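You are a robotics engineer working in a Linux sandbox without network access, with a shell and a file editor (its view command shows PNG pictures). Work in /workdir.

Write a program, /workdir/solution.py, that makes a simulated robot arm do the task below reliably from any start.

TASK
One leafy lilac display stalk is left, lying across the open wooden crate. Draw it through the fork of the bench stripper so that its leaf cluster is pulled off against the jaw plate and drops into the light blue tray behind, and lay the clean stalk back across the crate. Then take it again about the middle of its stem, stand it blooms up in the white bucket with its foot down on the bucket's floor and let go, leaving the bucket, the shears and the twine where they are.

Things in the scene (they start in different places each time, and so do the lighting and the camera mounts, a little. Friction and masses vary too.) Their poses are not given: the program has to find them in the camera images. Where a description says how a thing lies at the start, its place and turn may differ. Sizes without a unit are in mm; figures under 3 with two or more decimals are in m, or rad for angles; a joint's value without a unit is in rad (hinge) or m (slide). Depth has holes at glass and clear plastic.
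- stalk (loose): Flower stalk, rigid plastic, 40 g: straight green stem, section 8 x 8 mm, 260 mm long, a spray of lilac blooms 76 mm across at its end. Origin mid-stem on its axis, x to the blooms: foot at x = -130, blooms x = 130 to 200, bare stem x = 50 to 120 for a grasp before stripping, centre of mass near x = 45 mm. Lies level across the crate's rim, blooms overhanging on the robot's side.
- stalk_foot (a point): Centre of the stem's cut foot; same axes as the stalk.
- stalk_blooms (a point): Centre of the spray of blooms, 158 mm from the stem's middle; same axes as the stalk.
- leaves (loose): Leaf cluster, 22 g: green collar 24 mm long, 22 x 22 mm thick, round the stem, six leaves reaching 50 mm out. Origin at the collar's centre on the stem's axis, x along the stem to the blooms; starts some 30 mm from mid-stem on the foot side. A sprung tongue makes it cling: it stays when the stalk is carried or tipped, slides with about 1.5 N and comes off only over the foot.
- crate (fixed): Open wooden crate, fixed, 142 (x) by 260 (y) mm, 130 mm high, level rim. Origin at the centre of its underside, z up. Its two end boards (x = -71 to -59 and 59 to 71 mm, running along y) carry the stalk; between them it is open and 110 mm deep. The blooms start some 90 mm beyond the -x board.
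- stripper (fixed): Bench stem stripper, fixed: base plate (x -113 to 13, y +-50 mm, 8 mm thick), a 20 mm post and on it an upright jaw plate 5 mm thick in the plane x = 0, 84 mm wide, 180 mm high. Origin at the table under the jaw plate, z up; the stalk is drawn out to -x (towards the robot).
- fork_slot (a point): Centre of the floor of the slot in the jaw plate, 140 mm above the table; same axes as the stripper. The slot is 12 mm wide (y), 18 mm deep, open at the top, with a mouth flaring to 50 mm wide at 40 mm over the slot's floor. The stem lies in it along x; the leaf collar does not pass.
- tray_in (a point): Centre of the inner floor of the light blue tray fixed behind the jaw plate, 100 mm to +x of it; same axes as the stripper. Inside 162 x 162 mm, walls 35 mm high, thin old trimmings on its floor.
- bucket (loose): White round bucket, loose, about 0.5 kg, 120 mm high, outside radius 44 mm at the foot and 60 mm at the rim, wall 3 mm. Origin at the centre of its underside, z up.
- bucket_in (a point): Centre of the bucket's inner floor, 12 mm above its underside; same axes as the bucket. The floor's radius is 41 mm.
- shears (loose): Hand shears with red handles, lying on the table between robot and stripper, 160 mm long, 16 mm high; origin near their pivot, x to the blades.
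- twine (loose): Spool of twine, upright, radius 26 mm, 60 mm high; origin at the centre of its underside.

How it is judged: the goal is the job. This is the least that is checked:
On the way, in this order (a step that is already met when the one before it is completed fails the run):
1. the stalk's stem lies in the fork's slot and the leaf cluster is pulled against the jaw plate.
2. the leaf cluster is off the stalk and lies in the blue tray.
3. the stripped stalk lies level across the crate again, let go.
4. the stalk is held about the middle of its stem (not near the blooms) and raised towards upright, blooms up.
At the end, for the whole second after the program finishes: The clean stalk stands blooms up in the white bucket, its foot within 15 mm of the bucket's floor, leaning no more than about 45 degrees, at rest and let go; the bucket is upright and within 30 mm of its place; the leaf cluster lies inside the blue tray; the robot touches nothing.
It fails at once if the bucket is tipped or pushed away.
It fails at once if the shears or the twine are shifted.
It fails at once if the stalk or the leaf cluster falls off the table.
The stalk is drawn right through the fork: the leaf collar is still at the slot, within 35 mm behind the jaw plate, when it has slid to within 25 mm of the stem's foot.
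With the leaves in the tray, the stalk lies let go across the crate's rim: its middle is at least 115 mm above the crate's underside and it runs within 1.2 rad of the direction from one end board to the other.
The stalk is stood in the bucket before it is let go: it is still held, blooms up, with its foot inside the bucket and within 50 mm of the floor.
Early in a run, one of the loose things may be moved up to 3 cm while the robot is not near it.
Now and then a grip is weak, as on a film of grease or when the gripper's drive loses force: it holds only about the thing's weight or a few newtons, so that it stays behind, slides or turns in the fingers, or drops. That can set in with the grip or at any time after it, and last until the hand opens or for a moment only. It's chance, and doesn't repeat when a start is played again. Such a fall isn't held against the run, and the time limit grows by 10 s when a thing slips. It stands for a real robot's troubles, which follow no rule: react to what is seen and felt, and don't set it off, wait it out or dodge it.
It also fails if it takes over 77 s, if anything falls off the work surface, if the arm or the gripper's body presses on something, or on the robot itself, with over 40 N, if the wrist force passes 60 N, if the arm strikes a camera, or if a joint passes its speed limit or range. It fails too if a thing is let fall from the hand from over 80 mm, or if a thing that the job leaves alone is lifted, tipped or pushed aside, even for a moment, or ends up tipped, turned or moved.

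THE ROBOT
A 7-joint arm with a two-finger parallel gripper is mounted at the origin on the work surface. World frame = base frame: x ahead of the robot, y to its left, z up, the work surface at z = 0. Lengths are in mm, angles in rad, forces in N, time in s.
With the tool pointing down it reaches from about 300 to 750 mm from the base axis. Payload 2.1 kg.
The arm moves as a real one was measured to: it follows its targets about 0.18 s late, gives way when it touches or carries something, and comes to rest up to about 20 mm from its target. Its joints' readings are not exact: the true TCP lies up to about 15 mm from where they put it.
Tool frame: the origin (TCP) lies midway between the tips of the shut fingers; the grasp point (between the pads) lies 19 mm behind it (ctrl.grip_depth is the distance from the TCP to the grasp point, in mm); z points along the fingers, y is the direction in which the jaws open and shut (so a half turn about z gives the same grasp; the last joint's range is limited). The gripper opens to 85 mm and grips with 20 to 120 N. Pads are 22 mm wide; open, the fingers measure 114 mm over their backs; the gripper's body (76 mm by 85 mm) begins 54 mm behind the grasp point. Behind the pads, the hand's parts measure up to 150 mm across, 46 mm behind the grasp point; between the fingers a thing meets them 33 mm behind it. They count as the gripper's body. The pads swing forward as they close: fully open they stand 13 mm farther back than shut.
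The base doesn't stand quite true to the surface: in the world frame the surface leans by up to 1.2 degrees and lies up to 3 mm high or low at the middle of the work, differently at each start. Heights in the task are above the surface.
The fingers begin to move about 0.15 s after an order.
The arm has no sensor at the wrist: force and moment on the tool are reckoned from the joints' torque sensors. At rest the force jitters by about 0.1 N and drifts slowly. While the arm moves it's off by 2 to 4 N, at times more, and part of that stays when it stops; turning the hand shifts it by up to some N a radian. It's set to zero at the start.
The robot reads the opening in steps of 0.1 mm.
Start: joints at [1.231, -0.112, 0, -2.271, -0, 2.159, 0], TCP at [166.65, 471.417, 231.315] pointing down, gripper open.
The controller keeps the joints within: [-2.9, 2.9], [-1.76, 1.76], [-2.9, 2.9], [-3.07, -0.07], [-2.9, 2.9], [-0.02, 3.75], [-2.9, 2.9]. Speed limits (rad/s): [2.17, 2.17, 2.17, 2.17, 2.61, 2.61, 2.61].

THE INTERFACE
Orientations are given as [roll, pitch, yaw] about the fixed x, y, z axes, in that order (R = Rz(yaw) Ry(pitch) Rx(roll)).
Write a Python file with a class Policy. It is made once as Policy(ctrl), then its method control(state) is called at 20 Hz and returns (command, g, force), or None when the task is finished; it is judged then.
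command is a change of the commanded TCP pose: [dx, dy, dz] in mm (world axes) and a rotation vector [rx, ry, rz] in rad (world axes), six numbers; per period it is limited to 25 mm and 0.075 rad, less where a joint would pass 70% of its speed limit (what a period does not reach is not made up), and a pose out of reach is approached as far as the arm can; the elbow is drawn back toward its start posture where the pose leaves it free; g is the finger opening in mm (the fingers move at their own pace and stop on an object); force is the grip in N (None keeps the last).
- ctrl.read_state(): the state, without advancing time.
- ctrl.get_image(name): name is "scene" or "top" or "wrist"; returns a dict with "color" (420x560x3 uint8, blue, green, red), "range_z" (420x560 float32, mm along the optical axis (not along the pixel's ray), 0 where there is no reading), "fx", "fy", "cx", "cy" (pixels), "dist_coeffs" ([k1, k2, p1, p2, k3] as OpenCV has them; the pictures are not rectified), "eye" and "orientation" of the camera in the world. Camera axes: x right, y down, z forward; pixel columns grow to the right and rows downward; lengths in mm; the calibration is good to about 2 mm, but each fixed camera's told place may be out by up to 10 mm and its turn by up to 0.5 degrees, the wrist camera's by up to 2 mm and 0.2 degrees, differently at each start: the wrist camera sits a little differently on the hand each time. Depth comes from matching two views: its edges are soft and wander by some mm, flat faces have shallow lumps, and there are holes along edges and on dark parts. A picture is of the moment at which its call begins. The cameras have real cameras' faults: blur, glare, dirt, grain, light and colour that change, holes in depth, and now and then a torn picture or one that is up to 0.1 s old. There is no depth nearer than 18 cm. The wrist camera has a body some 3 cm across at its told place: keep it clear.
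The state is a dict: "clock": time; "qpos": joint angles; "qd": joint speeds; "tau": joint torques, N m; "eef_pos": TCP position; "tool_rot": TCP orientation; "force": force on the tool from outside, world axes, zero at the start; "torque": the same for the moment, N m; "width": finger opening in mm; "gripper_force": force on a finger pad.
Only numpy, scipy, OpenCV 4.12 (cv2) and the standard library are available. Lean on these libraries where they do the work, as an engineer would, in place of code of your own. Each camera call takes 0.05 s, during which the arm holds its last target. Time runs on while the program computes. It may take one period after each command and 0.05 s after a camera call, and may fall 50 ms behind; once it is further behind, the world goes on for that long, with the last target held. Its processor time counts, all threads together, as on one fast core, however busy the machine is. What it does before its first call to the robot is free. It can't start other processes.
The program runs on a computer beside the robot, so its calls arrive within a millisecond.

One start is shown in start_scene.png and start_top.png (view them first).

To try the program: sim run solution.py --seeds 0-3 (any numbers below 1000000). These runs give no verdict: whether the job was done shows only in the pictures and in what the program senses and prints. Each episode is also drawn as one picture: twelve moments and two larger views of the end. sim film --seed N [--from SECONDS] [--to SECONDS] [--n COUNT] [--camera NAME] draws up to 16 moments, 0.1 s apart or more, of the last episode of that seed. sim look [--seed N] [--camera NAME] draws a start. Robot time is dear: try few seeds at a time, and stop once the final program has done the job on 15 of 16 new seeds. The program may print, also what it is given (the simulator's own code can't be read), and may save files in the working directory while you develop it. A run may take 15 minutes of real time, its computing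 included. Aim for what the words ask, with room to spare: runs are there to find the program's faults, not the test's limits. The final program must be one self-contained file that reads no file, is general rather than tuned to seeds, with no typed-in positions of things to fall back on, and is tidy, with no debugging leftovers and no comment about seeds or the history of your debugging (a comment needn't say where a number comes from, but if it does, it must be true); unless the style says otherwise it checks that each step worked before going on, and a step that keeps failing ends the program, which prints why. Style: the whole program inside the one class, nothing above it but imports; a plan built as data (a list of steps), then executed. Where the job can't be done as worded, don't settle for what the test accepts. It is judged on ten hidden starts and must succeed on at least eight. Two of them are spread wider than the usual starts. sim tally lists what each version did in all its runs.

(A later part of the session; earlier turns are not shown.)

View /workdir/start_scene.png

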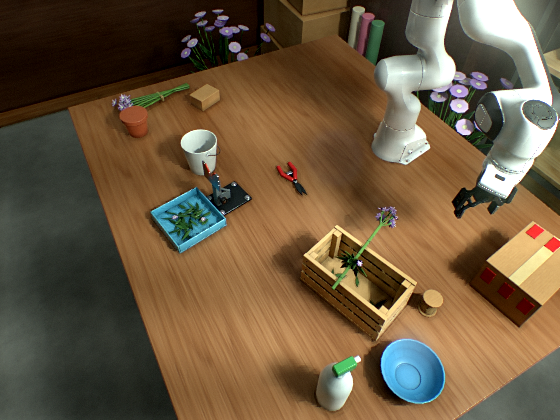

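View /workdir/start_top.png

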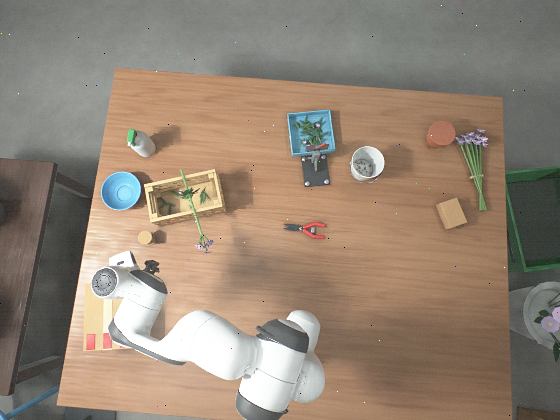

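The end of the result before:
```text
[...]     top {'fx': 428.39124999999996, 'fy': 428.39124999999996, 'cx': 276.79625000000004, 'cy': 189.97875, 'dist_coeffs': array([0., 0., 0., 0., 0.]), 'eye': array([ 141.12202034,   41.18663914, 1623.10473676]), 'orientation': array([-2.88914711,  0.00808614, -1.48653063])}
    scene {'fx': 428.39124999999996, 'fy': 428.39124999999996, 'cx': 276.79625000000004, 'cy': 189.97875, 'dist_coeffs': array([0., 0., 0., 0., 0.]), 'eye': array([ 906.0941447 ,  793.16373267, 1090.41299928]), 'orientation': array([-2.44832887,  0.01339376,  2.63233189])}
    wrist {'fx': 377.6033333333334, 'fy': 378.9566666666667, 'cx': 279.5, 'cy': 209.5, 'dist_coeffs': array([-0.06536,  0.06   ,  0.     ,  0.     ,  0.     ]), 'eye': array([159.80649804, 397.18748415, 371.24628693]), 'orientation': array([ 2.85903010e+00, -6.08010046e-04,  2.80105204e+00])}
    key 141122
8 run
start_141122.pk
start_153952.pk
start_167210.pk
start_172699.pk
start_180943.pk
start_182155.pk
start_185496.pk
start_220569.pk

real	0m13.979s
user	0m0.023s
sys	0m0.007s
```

```bash
cd /workdir; i=0; for k in 182155 185496 167210 153952 180943 172699 220569 141122; do mv d/start_$k.pk d/s$i.pk; i=$((i+1)); done
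cat > u.py <<'E'
import numpy as np, cv2, pickle
from scipy.spatial.transform import Rotation as Rot
np.set_printoptions(precision=3,suppress=True,linewidth=150)
def cloud(im):
    K=np.array([[im['fx'],0,im['cx']],[0,im['fy'],im['cy']],[0,0,1]])
    u,v=np.meshgrid(np.arange(560.),np.arange(420.))
    n=cv2.undistortPoints(np.stack([u,v],-1).reshape(-1,1,2),K,im['dist_coeffs']).reshape(420,560,2)
    r=np.dstack([n,np.ones((420,560))])
    R=Rot.from_euler('xyz',im['orientation']).as_matrix()
    return (r*im['range_z'][...,None])@R.T+im['eye']
def zv(im,lo=-20,hi=220):
    P=cloud(im);c=cv2.applyColorMap(np.clip((P[...,2]-lo)/(hi-lo)*255,0,255).astype(np.uint8),cv2.COLORMAP_TURBO);c[im['range_z']==0]=0;return c
E
python3 -c "
from u import *
D=pickle.load(open('d/s2.pk','rb'))
st=D['st'];w=D['wrist'][0]
Rt=Rot.from_euler('xyz',st['tool_rot']).as_matrix();Rc=Rot.from_euler('xyz',w['orientation']).as_matrix()
print(Rt.T@(w['eye']-st['eef_pos']),Rt.T@Rc)
t=D['top'][0];s=D['scene'][0]
f=lambda a:cv2.resize(a[70:280,130:480],None,fx=2.4,fy=2.4,interpolation=cv2.INTER_CUBIC)
g=lambda a:cv2.resize(a,(840,630))
cv2.imwrite('m.png',np.vstack([np.hstack([f(t['color']),f(zv(t))]),np.hstack([g(s['color']),g(zv(s))]),np.hstack([g(w['color']),g(zv(w))])]))
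"
```

View /workdir/m.png

```text
[ -72.208   18.299 -142.37 ] [[ 0.001  0.959  0.284]
 [-1.     0.001 -0.   ]
 [-0.001 -0.284  0.959]]
```

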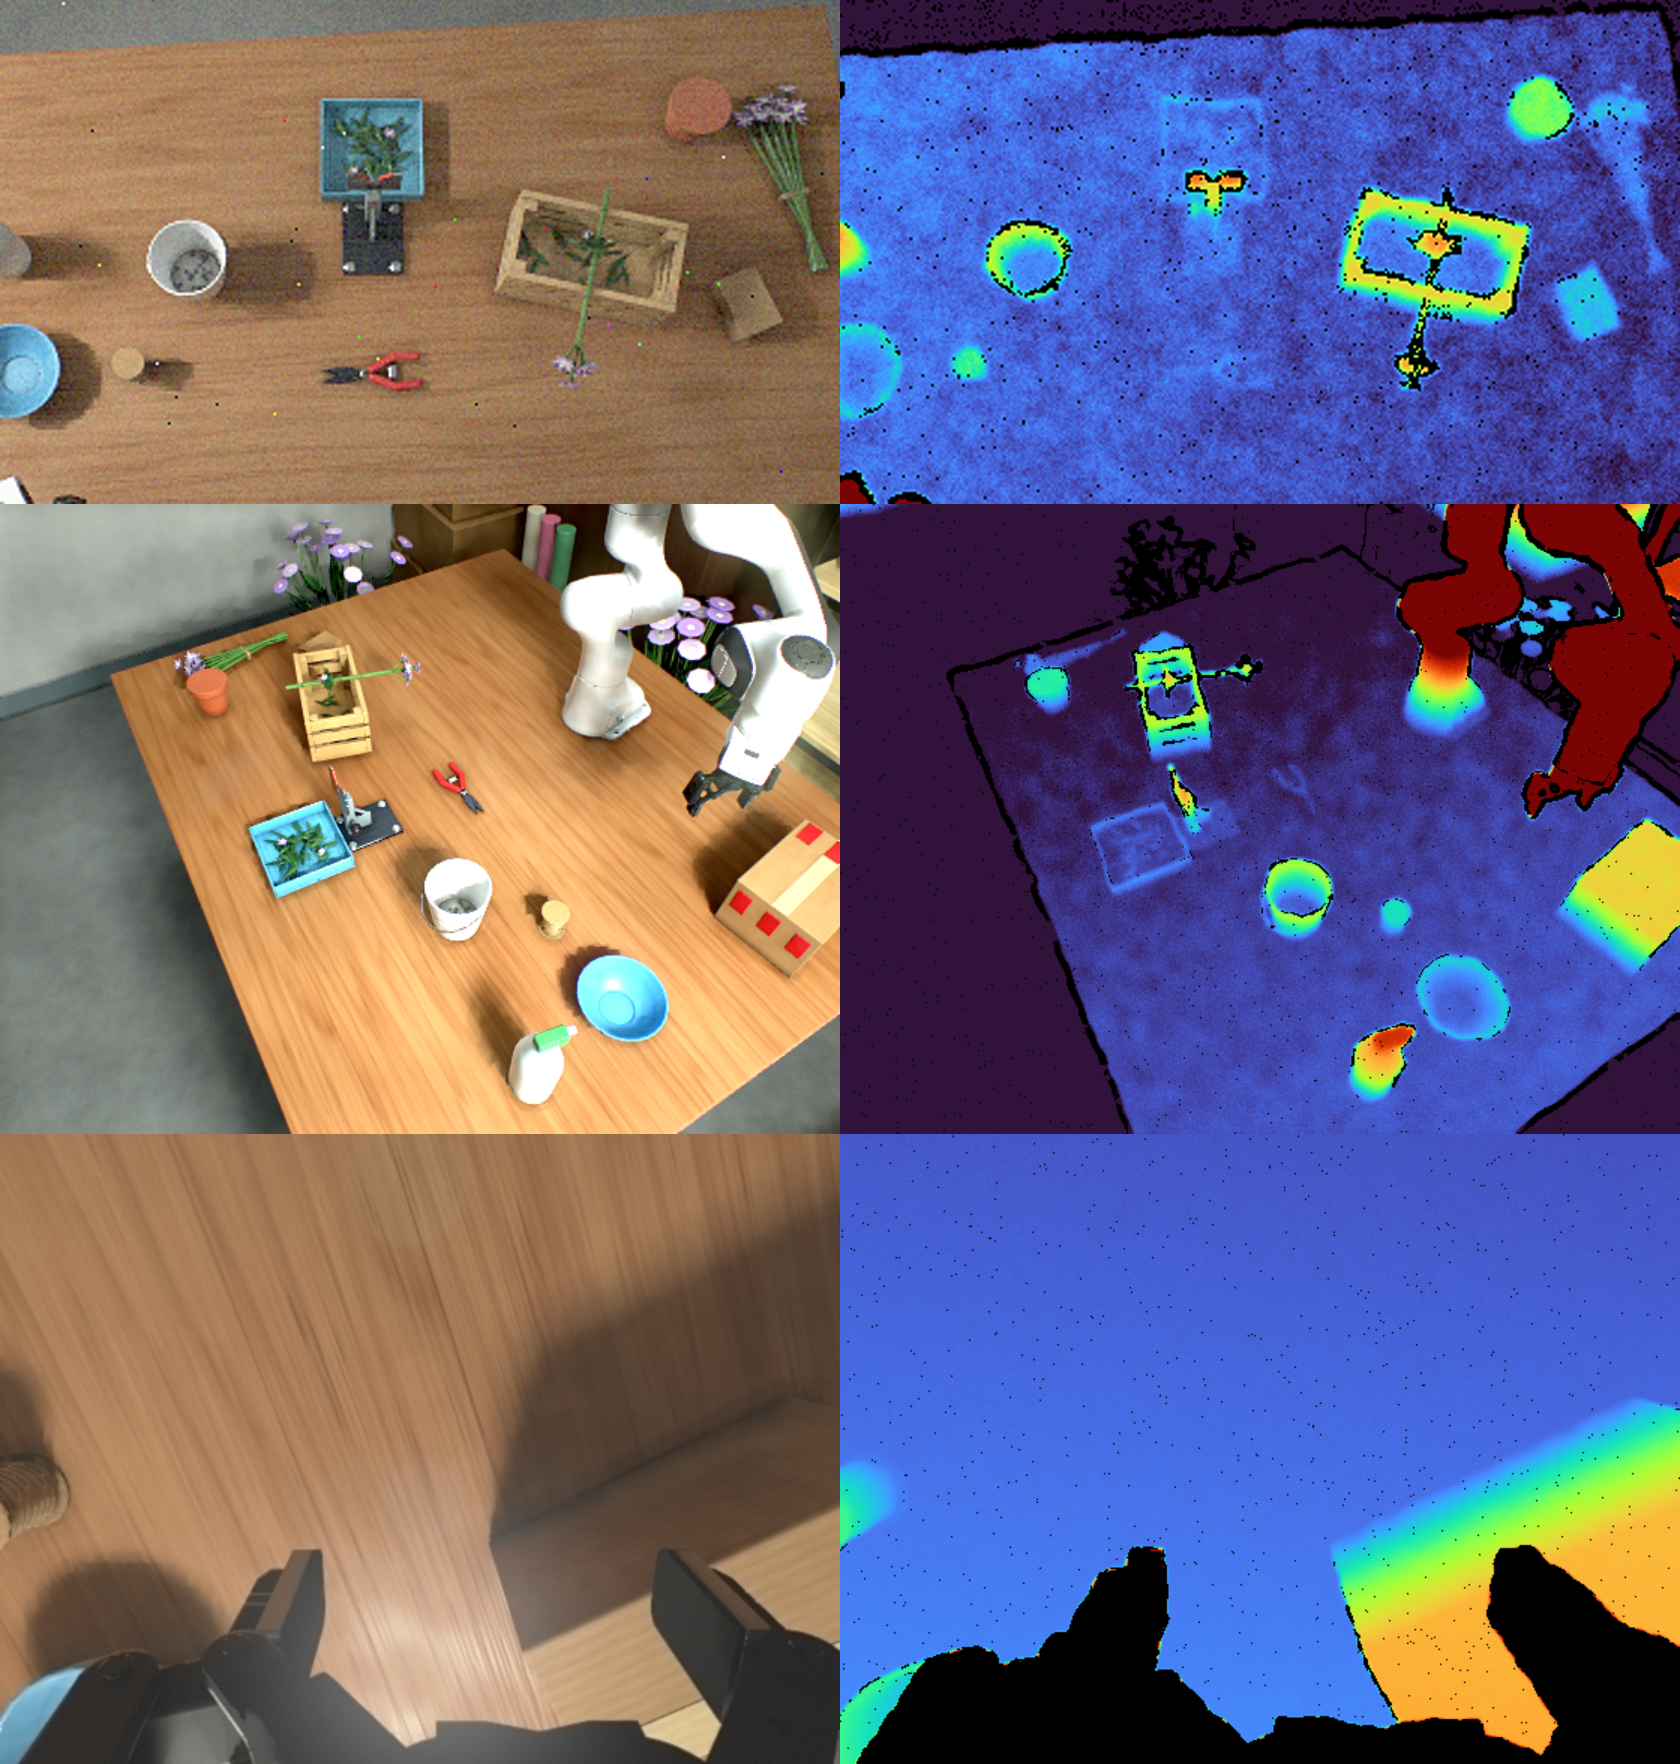

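```bash
cd /workdir; cat > t1.py <<'E'
from u import *
rows=[]
for i in range(8):
    D=pickle.load(open(f'd/s{i}.pk','rb'));t=D['top'][0]
    P=cloud(t);m=(t['range_z']>0)&(abs(P[...,2])<40)&(P[...,0]>200)&(P[...,0]<800)&(abs(P[...,1])<600)
    Q=P[m][::7]
    for tol in (40,12,7,7):
        if tol<40: Q=Q[abs(Q[:,2]-np.c_[Q[:,:2],np.ones(len(Q))]@c)<tol]
        c=np.linalg.lstsq(np.c_[Q[:,:2],np.ones(len(Q))],Q[:,2],rcond=None)[0]
    h=P[...,2]-P[...,:2]@c[:2]-c[2]
    print(i,c,np.std(Q[:,2]-np.c_[Q[:,:2],np.ones(len(Q))]@c))
    m=((t['range_z']>0)&(h>90)&(h<200)&(P[...,0]>200)).astype(np.uint8)
    n,l=cv2.connectedComponents(cv2.dilate(m,np.ones((3,3))))
    for k in range(1,n):
        q=(l==k)&(m>0)
        if q.sum()>30: print('   ',q.sum(),P[q].mean(0)[:2].round(),np.percentile(h[q],[50,90]).round(),np.round(cv2.minAreaRect(P[q][:,:2].astype(np.float32))[1]))
    rows.append(cv2.resize(t['color'][90:270,130:450],None,fx=2.5,fy=2.5,interpolation=cv2.INTER_CUBIC))
cv2.imwrite('m.png',np.vstack([np.hstack(rows[k:k+2]) for k in (0,2,4,6)]))
E
python3 t1.py
cat > kin.py <<'E'
from u import *
A=[0,0,0,82.5,-82.5,0,88];Dd=[333,0,316,0,384,0,0];AL=np.array([0,-1,1,1,-1,1,1])*np.pi/2
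lo=np.array([-2.9,-1.76,-2.9,-3.07,-2.9,-.02,-2.9]);hi=np.array([2.9,1.76,2.9,-.07,2.9,3.75,2.9])
q0=np.array([1.231,-0.112,0,-2.271,0,2.159,0])
def fk(q,L=107+160):
    T=np.eye(4);Z=[];O=[]
    for a,d,al,t in zip(A,Dd,AL,q):
        ca,sa,c,s=np.cos(al),np.sin(al),np.cos(t),np.sin(t)
        T=T@np.array([[c,-s,0,a],[s*ca,c*ca,-sa,-sa*d],[s*sa,c*sa,ca,ca*d],[0,0,0,1]]);Z.append(T[:3,2]);O.append(T[:3,3])
    p=T[:3,3]+LL*T[:3,2]
    J=np.array([np.r_[np.cross(z,p-o)/1000,z] for z,o in zip(Z,O)]).T
    return p,T[:3,:3],J,O
LL=0
LL=fk(q0)[0][2]-231.315
def ik(q,p,R,n=6):
    q=q.copy()
    for _ in range(n):
        pp,RR,J,_=fk(q);e=np.r_[(p-pp)/1000,Rot.from_matrix(R@RR.T).as_rotvec()]
        Ji=J.T@np.linalg.inv(J@J.T+1e-4*np.eye(6))
        q=np.clip(q+Ji@e+(np.eye(7)-Ji@J)@(q0-q)*.02,lo,hi)
    return q,np.linalg.norm(e)
def path(q,p,R,N=40):
    p0,R0,_,_=fk(q);w=Rot.from_matrix(R@R0.T).as_rotvec()
    for s in np.linspace(0,1,N): q,e=ik(q,p0+s*(p-p0),Rot.from_rotvec(w*s).as_matrix()@R0)
    return q,e
def tool(yaw,tilt): return Rot.from_euler('xyz',[np.pi,-tilt,yaw]).as_matrix()
if __name__=='__main__':
  print(LL,fk(q0)[:2])
  for b in ([600,300],[600,-300],[480,300],[480,-300],[650,-400],[650,400]):
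    az=np.arctan2(b[1],b[0])
    q1,e=path(q0,np.array([500,0,300]),tool(0,0))
    q1,e=path(q1,np.array([560,-b[1],130]),tool(0,.52));print(b,q1,e)
    for rel in (-150,-120,-90,-60,60,90,120,150):
        q,e=path(q1,np.array([480,0,350]),tool((az+np.radians(rel))/2,-.3))
        q,e=path(q,np.array([*b,150]),tool(az+np.radians(rel),-1.05))
        print('  ',rel,q,round(e,4),fk(q)[3][5].round())
E
python3 kin.py
```

View /workdir/m.png

```text
0 [ 0.001  0.014 12.39 ] 3.538056686822298
    170 [ 793. -510.] [93. 97.] [83. 79.]
    313 [707. 555.] [137. 181.] [68. 65.]
    1133 [ 590. -232.] [115. 129.] [263. 175.]
    119 [670.  98.] [126. 148.] [79. 41.]
    112 [599. 379.] [ 97. 104.] [ 62. 112.]
    72 [ 435. -160.] [118. 141.] [68. 49.]
1 [-0.018  0.006  8.47 ] 3.536239161653082
    81 [ 790. -492.] [91. 95.] [73. 76.]
    294 [671. 635.] [135. 183.] [74. 64.]
    876 [536. 311.] [114. 126.] [193. 261.]
    131 [ 588. -296.] [ 99. 107.] [111.  57.]
    109 [591.  75.] [125. 148.] [38. 76.]
    77 [530. 318.] [136. 150.] [36. 44.]
    57 [352. 267.] [124. 143.] [23. 54.]
2 [0.008 0.015 0.367] 3.5280650403159743
    136 [ 801. -521.] [92. 96.] [82. 78.]
    116 [691.  20.] [126. 156.] [79. 37.]
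    1160 [ 563. -316.] [116. 130.] [265. 226.]
    360 [640. 613.] [137. 184.] [89. 73.]
    104 [636. 329.] [ 96. 103.] [ 70. 119.]
    36 [ 389. -252.] [128. 146.] [39. 19.]
3 [ 0.02   0.001 -3.257] 3.55057818989184
    152 [ 795. -521.] [93. 96.] [76. 74.]
    308 [673. 586.] [130. 179.] [61. 69.]
    117 [598.  52.] [129. 151.] [77. 33.]
    998 [476. 355.] [114. 127.] [213. 265.]
    122 [ 534. -273.] [ 97. 104.] [119.  70.]
    62 [476. 339.] [135. 153.] [33. 29.]
    67 [287. 339.] [119. 136.] [32. 60.]
4 [-0.01  -0.002 -2.78 ] 3.591036211847924
    345 [702. 572.] [130. 178.] [72. 71.]
    65 [ 790. -522.] [92. 94.] [73. 72.]
    1152 [ 598. -265.] [114. 128.] [265. 206.]
    126 [656.  93.] [129. 152.] [46. 64.]
    106 [528. 373.] [ 97. 105.] [ 59. 114.]
    47 [ 428. -187.] [125. 142.] [40. 38.]
5 [-0.001  0.018 -2.772] 3.546981825917031
    69 [ 799. -522.] [92. 96.] [52. 66.]
    159 [ 625. -396.] [100. 108.] [111.  65.]
    354 [660. 606.] [135. 181.] [93. 64.]
    132 [634.  78.] [121. 150.] [41. 84.]
    1100 [512. 370.] [115. 128.] [272. 219.]
    81 [338. 406.] [122. 142.] [55. 49.]
6 [-0.01  -0.001  9.495] 3.5437125649221715
    9321 [1247.   44.] [145. 186.] [  30. 2251.]
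    31 [ 816. -512.] [93. 97.] [31. 66.]
    308 [696. 612.] [131. 179.] [71. 64.]
    108 [611. 338.] [ 96. 101.] [ 64. 117.]
    122 [614. 112.] [122. 147.] [41. 77.]
    1144 [ 547. -342.] [115. 128.] [275. 161.]
    59 [ 369. -334.] [113. 140.] [43. 58.]
7 [ 0.018  0.017 -8.873] 3.5739244104820256
    57 [ 798. -512.] [92. 95.] [63. 76.]
    281 [637. 625.] [135. 183.] [58. 66.]
    1078 [589. 251.] [116. 131.] [271. 172.]
    152 [677. -55.] [125. 147.] [79. 45.]
    116 [ 668. -277.] [ 97. 105.] [113.  56.]
    43 [404. 283.] [129. 142.] [54. 17.]
280.49164540820067 (array([166.616, 471.323, 231.315]), array([[ 0.333,  0.943,  0.   ],
       [ 0.943, -0.333, -0.   ],
       [-0.   ,  0.   , -1.   ]]))
[600, 300] [ 0.036  0.297 -0.544 -2.213  1.133  2.731 -1.457] 2.914489187101955e-05
   -150 [ 0.677  0.317 -0.353 -2.217  2.059  2.435  0.709] 0.0 [436. 156. 348.]
   -120 [ 0.407  0.485 -0.267 -1.955  1.452  2.009  0.817] 0.0 [523.  91. 342.]
   -90 [ 0.204  0.79  -0.115 -1.409  1.026  1.586  0.846] 0.0 [637.  79. 340.]
   -60 [-0.103  1.269  0.659 -0.58   0.097  1.06   1.021] 0.6435 [715.  64. 367.]
   60 [ 0.565  1.76  -0.717 -0.07  -0.064  0.595 -1.097] 0.1177 [591. 353. 180.]
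   90 [ 1.041  0.809 -0.327 -1.433 -0.758  1.74  -0.945] 0.0 [439. 463. 334.]
   120 [ 1.065  0.493 -0.349 -1.968 -1.243  2.223 -0.862] 0.0 [384. 363. 339.]
   150 [ 0.919  0.322 -0.348 -2.192 -2.014  2.599 -0.605] 0.0 [390. 262. 352.]
[600, -300] [ 1.111  0.294 -0.614 -2.288 -0.545  2.952  1.071] 1.938242779219376e-05
   -150 [ 0.096  0.385 -0.718 -2.233  2.096  2.329  0.774] 0.0 [ 385. -251.  344.]
   -120 [-0.264  0.541 -0.563 -1.954  1.555  1.89   0.81 ] 0.0 [ 387. -364.  342.]
   -90 [-0.559  0.821 -0.352 -1.398  1.166  1.493  0.808] 0.0 [ 448. -462.  342.]
   -60 [-1.008  1.273  0.664 -0.677  0.148  1.168  1.012] 0.2115 [ 507. -505.  334.]
   60 [ 0.088  1.334 -0.749 -0.636 -0.09   1.164 -1.036] 0.132 [ 709. -104.  317.]
   90 [ 0.286  0.867 -0.569 -1.449 -0.586  1.816 -1.023] 0.0 [631. -69. 329.]
   120 [ 0.459  0.587 -0.717 -1.985 -1.059  2.374 -0.931] 0.0 [516. -87. 335.]
   150 [ 0.376  0.415 -0.76  -2.17  -1.99   2.732 -0.514] 0.0 [ 451. -153.  356.]
[480, 300] [ 0.036  0.297 -0.544 -2.213  1.133  2.731 -1.457] 2.914489187101955e-05
   -150 [ 0.828  0.073 -0.443 -2.541  2.092  2.422  0.555] 0.0 [342. 140. 354.]
   -120 [ 0.591  0.265 -0.404 -2.298  1.447  2.     0.678] 0.0 [432.  89. 349.]
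   -90 [ 0.401  0.527 -0.269 -1.86   1.04   1.618  0.654] 0.0 [545.  95. 350.]
   -60 [ 0.325  0.836 -0.125 -1.292  0.715  1.248  0.594] 0.0 [640. 159. 353.]
   60 [ 1.049  0.844 -0.251 -1.314 -0.507  1.344 -0.707] 0.0 [416. 508. 348.]
   90 [ 1.156  0.519 -0.235 -1.881 -0.854  1.773 -0.746] 0.0 [317. 447. 346.]
   120 [ 1.113  0.248 -0.206 -2.303 -1.355  2.128 -0.698] 0.0 [268. 349. 348.]
   150 [ 0.963  0.069 -0.232 -2.535 -2.087  2.459 -0.53 ] 0.0 [276. 248. 355.]
[480, -300] [ 1.111  0.294 -0.614 -2.288 -0.545  2.952  1.071] 1.938242779219376e-05
   -150 [ 0.339  0.133 -1.074 -2.551  2.103  2.355  0.599] 0.0 [ 275. -243.  353.]
   -120 [-0.128  0.352 -0.827 -2.296  1.533  1.87   0.669] 0.0 [ 270. -350.  349.]
   -90 [-0.439  0.599 -0.599 -1.846  1.17   1.491  0.602] 0.0 [ 328. -449.  352.]
   -60 [-0.616  0.875 -0.394 -1.275  0.866  1.162  0.523] 0.0 [ 429. -504.  356.]
   60 [ 0.123  0.901 -0.532 -1.328 -0.336  1.401 -0.809] 0.0 [ 638. -144.  342.]
   90 [ 0.397  0.605 -0.645 -1.902 -0.66   1.899 -0.858] 0.0 [537. -83. 339.]
   120 [ 0.523  0.326 -0.757 -2.313 -1.239  2.269 -0.737] 0.0 [428. -87. 346.]
   150 [ 0.405  0.098 -0.793 -2.529 -2.083  2.502 -0.5  ] 0.0 [ 347. -139.  357.]
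[650, -400] [ 1.212  0.44  -0.565 -2.073 -0.365  2.827  1.064] 1.1652965501580007e-05
   -150 [-0.158  0.583 -0.56  -1.91   2.038  2.37   0.932] 0.0 [ 435. -323.  335.]
   -120 [-0.498  0.74  -0.405 -1.587  1.525  1.922  0.97 ] 0.0 [ 423. -440.  333.]
   -90 [-0.853  1.285 -0.061 -0.558  1.036  1.429  1.166] 0.0003 [ 462. -550.  320.]
   -60 [-2.9    1.76   2.9   -0.07   2.9    0.355 -2.9  ] 2.536 [-675. -173.  226.]
   60 [-2.9   -0.088  2.9   -1.392  2.9    3.75  -2.9  ] 2.0726 [484.   9. 759.]
   90 [-0.052  1.31  -0.554 -0.615 -0.468  1.552 -1.251] 0.0002 [ 699. -161.  314.]
   120 [ 0.221  0.818 -0.677 -1.632 -0.854  2.382 -1.141] 0.0 [ 576. -173.  321.]
   150 [ 0.251  0.72  -0.858 -1.839 -1.71   2.957 -0.667] 0.0 [ 503. -242.  350.]
[650, 400] [-0.208  0.435 -0.491 -1.998  1.074  2.576 -1.499] 2.211931418289904e-05
   -150 [ 0.622  0.52  -0.187 -1.891  1.957  2.513  0.857] 0.0 [489. 243. 340.]
   -120 [ 0.369  0.7   -0.092 -1.591  1.36   2.058  0.985] 0.0 [583. 179. 332.]
   -90 [ 0.186  1.28   0.145 -0.576  0.847  1.474  1.187] 0.0003 [699. 164. 318.]
   -60 [ 0.88  -1.76  -1.601 -2.762 -0.059 -0.02   1.086] 2.2383 [ 240. -183.  326.]
   60 [ 2.9   -1.76  -0.996 -1.238  2.9    0.123 -1.072] 1.1524 [621. 209. 459.]
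   90 [ 0.993  1.289 -0.375 -0.598 -0.635  1.521 -1.219] 0.0002 [460. 551. 316.]
   120 [ 1.083  0.727 -0.359 -1.609 -1.102  2.244 -1.046] 0.0 [419. 438. 328.]
   150 [ 0.975  0.55  -0.383 -1.865 -1.843  2.72  -0.76 ] 0.0 [440. 333. 345.]
```

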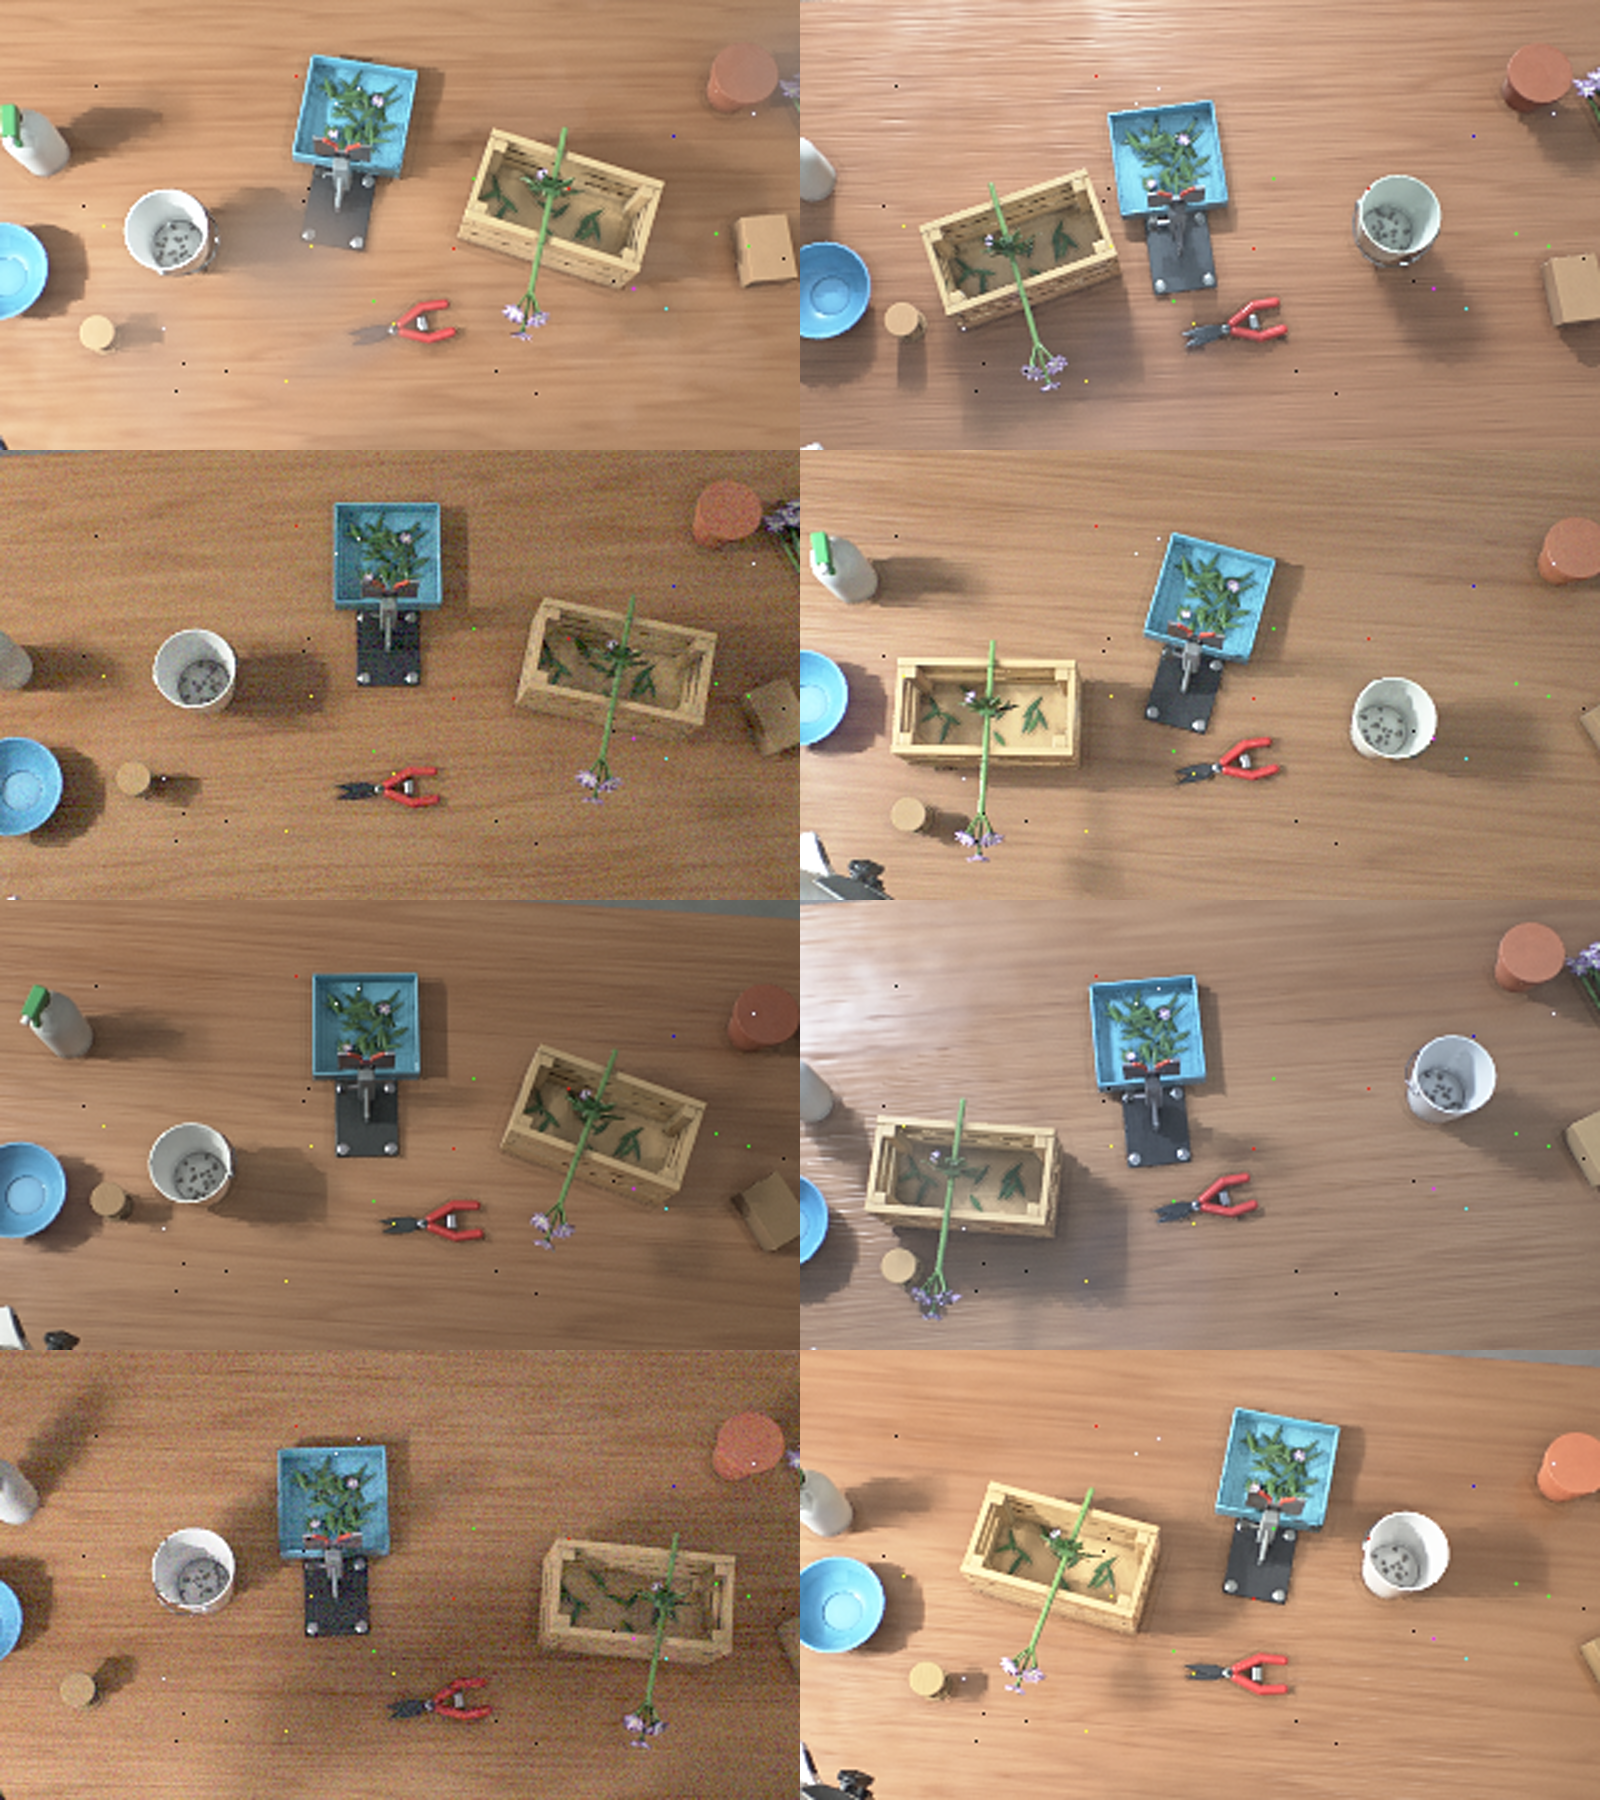

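```bash
cd /workdir; cat > probe1.py <<'E'
import numpy as np, pickle
from scipy.spatial.transform import Rotation as Rot
def tool(yaw,tilt): return Rot.from_euler('xyz',[np.pi,-tilt,yaw])
class Policy:
    def __init__(s, ctrl):
        s.c=ctrl;s.g=s.run();s.log=[];s.im=[];s.w=85
    def control(s, st):
        s.st=st
        r=next(s.g,None)
        s.log.append((st,s.p.copy(),s.R.as_quat()))
        if r is None: pickle.dump((s.log,s.im),open('/workdir/d/p1.pk','wb'));return None
        return r,s.w,60
    def mv(s,p,R,T,hold=.8):
        p0,R0=s.p,s.R;w=(R*R0.inv()).as_rotvec();n=int(T*20)
        for i in range(1,n+1):
            u=i/n;u=u*u*(3-2*u)
            pp=p0+(np.array(p)-p0)*u;RR=Rot.from_rotvec(w*u)*R0
            d=np.r_[pp-s.p,(RR*s.R.inv()).as_rotvec()];s.p,s.R=pp,RR
            yield d
        for i in range(int(hold*20)): yield np.zeros(6)
        st=s.st
        print(round(st['clock'],2),(st['eef_pos']-s.p).round(1),(Rot.from_euler('xyz',st['tool_rot'])*s.R.inv()).as_rotvec().round(3),st['qpos'].round(2),st['force'].round(1))
    def snap(s): s.im.append((s.st,s.c.get_image('wrist'),s.c.get_image('scene'),s.c.get_image('top')))
    def run(s):
        s.p=np.array([166.65,471.417,231.315]);s.R=tool(1.231,0)
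        yield from s.mv([420,300,300],tool(.5,0),1.4,0)
        yield from s.mv([640,20,250],tool(0,0.2),1.6);s.snap()
        yield from s.mv([600,20,215],tool(0,0.45),.8);s.snap()
        yield from s.mv([520,-300,330],tool(-.22,0),1.6);s.snap()
        yield from s.mv([540,-300,230],tool(-.22,0.3),1);s.snap()
        for d in ([3,0,0],[3,3,0],[3,3,3],[0,0,0]):
            yield from s.mv(np.add([540,-300,230],d),tool(-.22,0.3),.1,.5)
        yield from s.mv([520,-300,210],tool(-.22,0.52),.8);s.snap()
        s.w=8
        yield from s.mv([600,150,300],tool(.48-2.2,-1.05),3.5);s.snap()
        yield from s.mv([625,329,170],tool(.48-2.2,-1.05),1.5);s.snap()
E
sim run probe1.py --seeds 2; python3 -c "
from u import *
log,im=pickle.load(open('d/p1.pk','rb'))
T=[np.vstack([i[1]['color'],zv(i[1])]) for i in im]+[np.vstack([im[-1][2]['color'],im[-1][3]['color']])]
cv2.imwrite('m.png',np.vstack([np.hstack(T[:4]),np.hstack(T[4:])]))"
```

View /workdir/m.png

```text
seed 2: ran (22.55 s)
  peaks (forces smoothed over 0.04 s; joint_speed as a share of its limit): {'wrist_N': 1.34, 'joint_speed': 0.38}
  printed:
    1.4 [-16.    6.4  -8.7] [ 0.027 -0.003  0.057] [ 0.88 -0.16 -0.23 -2.17 -0.02  2.03  0.1 ] [ 1.  -0.9  0.4]
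    3.8 [-7.1  0.8 -6.8] [-0.003  0.009 -0.01 ] [ 0.32  0.14 -0.29 -1.99  0.04  2.32  0.02] [ 0.3 -3.   0.7]
    5.55 [ 3.3  1.6 -8.5] [0.001 0.014 0.009] [ 0.21  0.   -0.17 -2.39 -0.03  2.83  0.06] [ 0.5 -1.6  0.2]
    8.1 [-1.6  1.8 -7.3] [-0.012 -0.007 -0.014] [-0.27  0.11 -0.26 -1.77  0.02  1.89 -0.3 ] [-2.6 -0.8 -0.5]
    10.05 [ 2.7 -1.5 -7.9] [-0.     0.018 -0.017] [-0.4   0.08 -0.13 -2.15  0.15  2.5  -0.39] [-2.1 -2.1  0.3]
    10.8 [ 0.6  0.3 -8.1] [ 0.002  0.018 -0.014] [-0.42  0.08 -0.1  -2.15  0.15  2.5  -0.39] [-2.2 -2.5  0.1]
    11.4 [ 2.  -0.1 -8.2] [ 0.003  0.017 -0.01 ] [-0.44  0.08 -0.08 -2.15  0.15  2.5  -0.39] [-2.  -2.7  0.3]
    12.0 [ 2.4 -0.3 -8.5] [ 0.003  0.012 -0.01 ] [-0.45  0.08 -0.07 -2.15  0.15  2.5  -0.39] [-1.2 -2.8  0.4]
    12.6 [ 2.3 -0.4 -7.1] [ 0.005  0.015 -0.017] [-0.47  0.08 -0.06 -2.16  0.15  2.5  -0.39] [-0.7 -2.8  0.4]
    14.2 [ 2.5 -1.  -8.6] [ 0.011  0.017 -0.012] [-0.49  0.01 -0.03 -2.4   0.53  2.86 -0.76] [-1.2 -2.1 -0.8]
    18.65 [-3.4 -2.3 -4.8] [-0.01  -0.008  0.02 ] [-0.3   0.17  0.19 -2.02  1.11  1.9   1.03] [-2.1 -0.6 -0. ]
    21.1 [-9.6 -2.3 -6. ] [-0.015  0.027  0.006] [-0.06  0.48  0.34 -1.95  1.3   2.31  0.95] [-2.3 -0.7 -1.7]
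seed 2 drawn, picture: /workdir/pics/film_9_2.png
1 run
```

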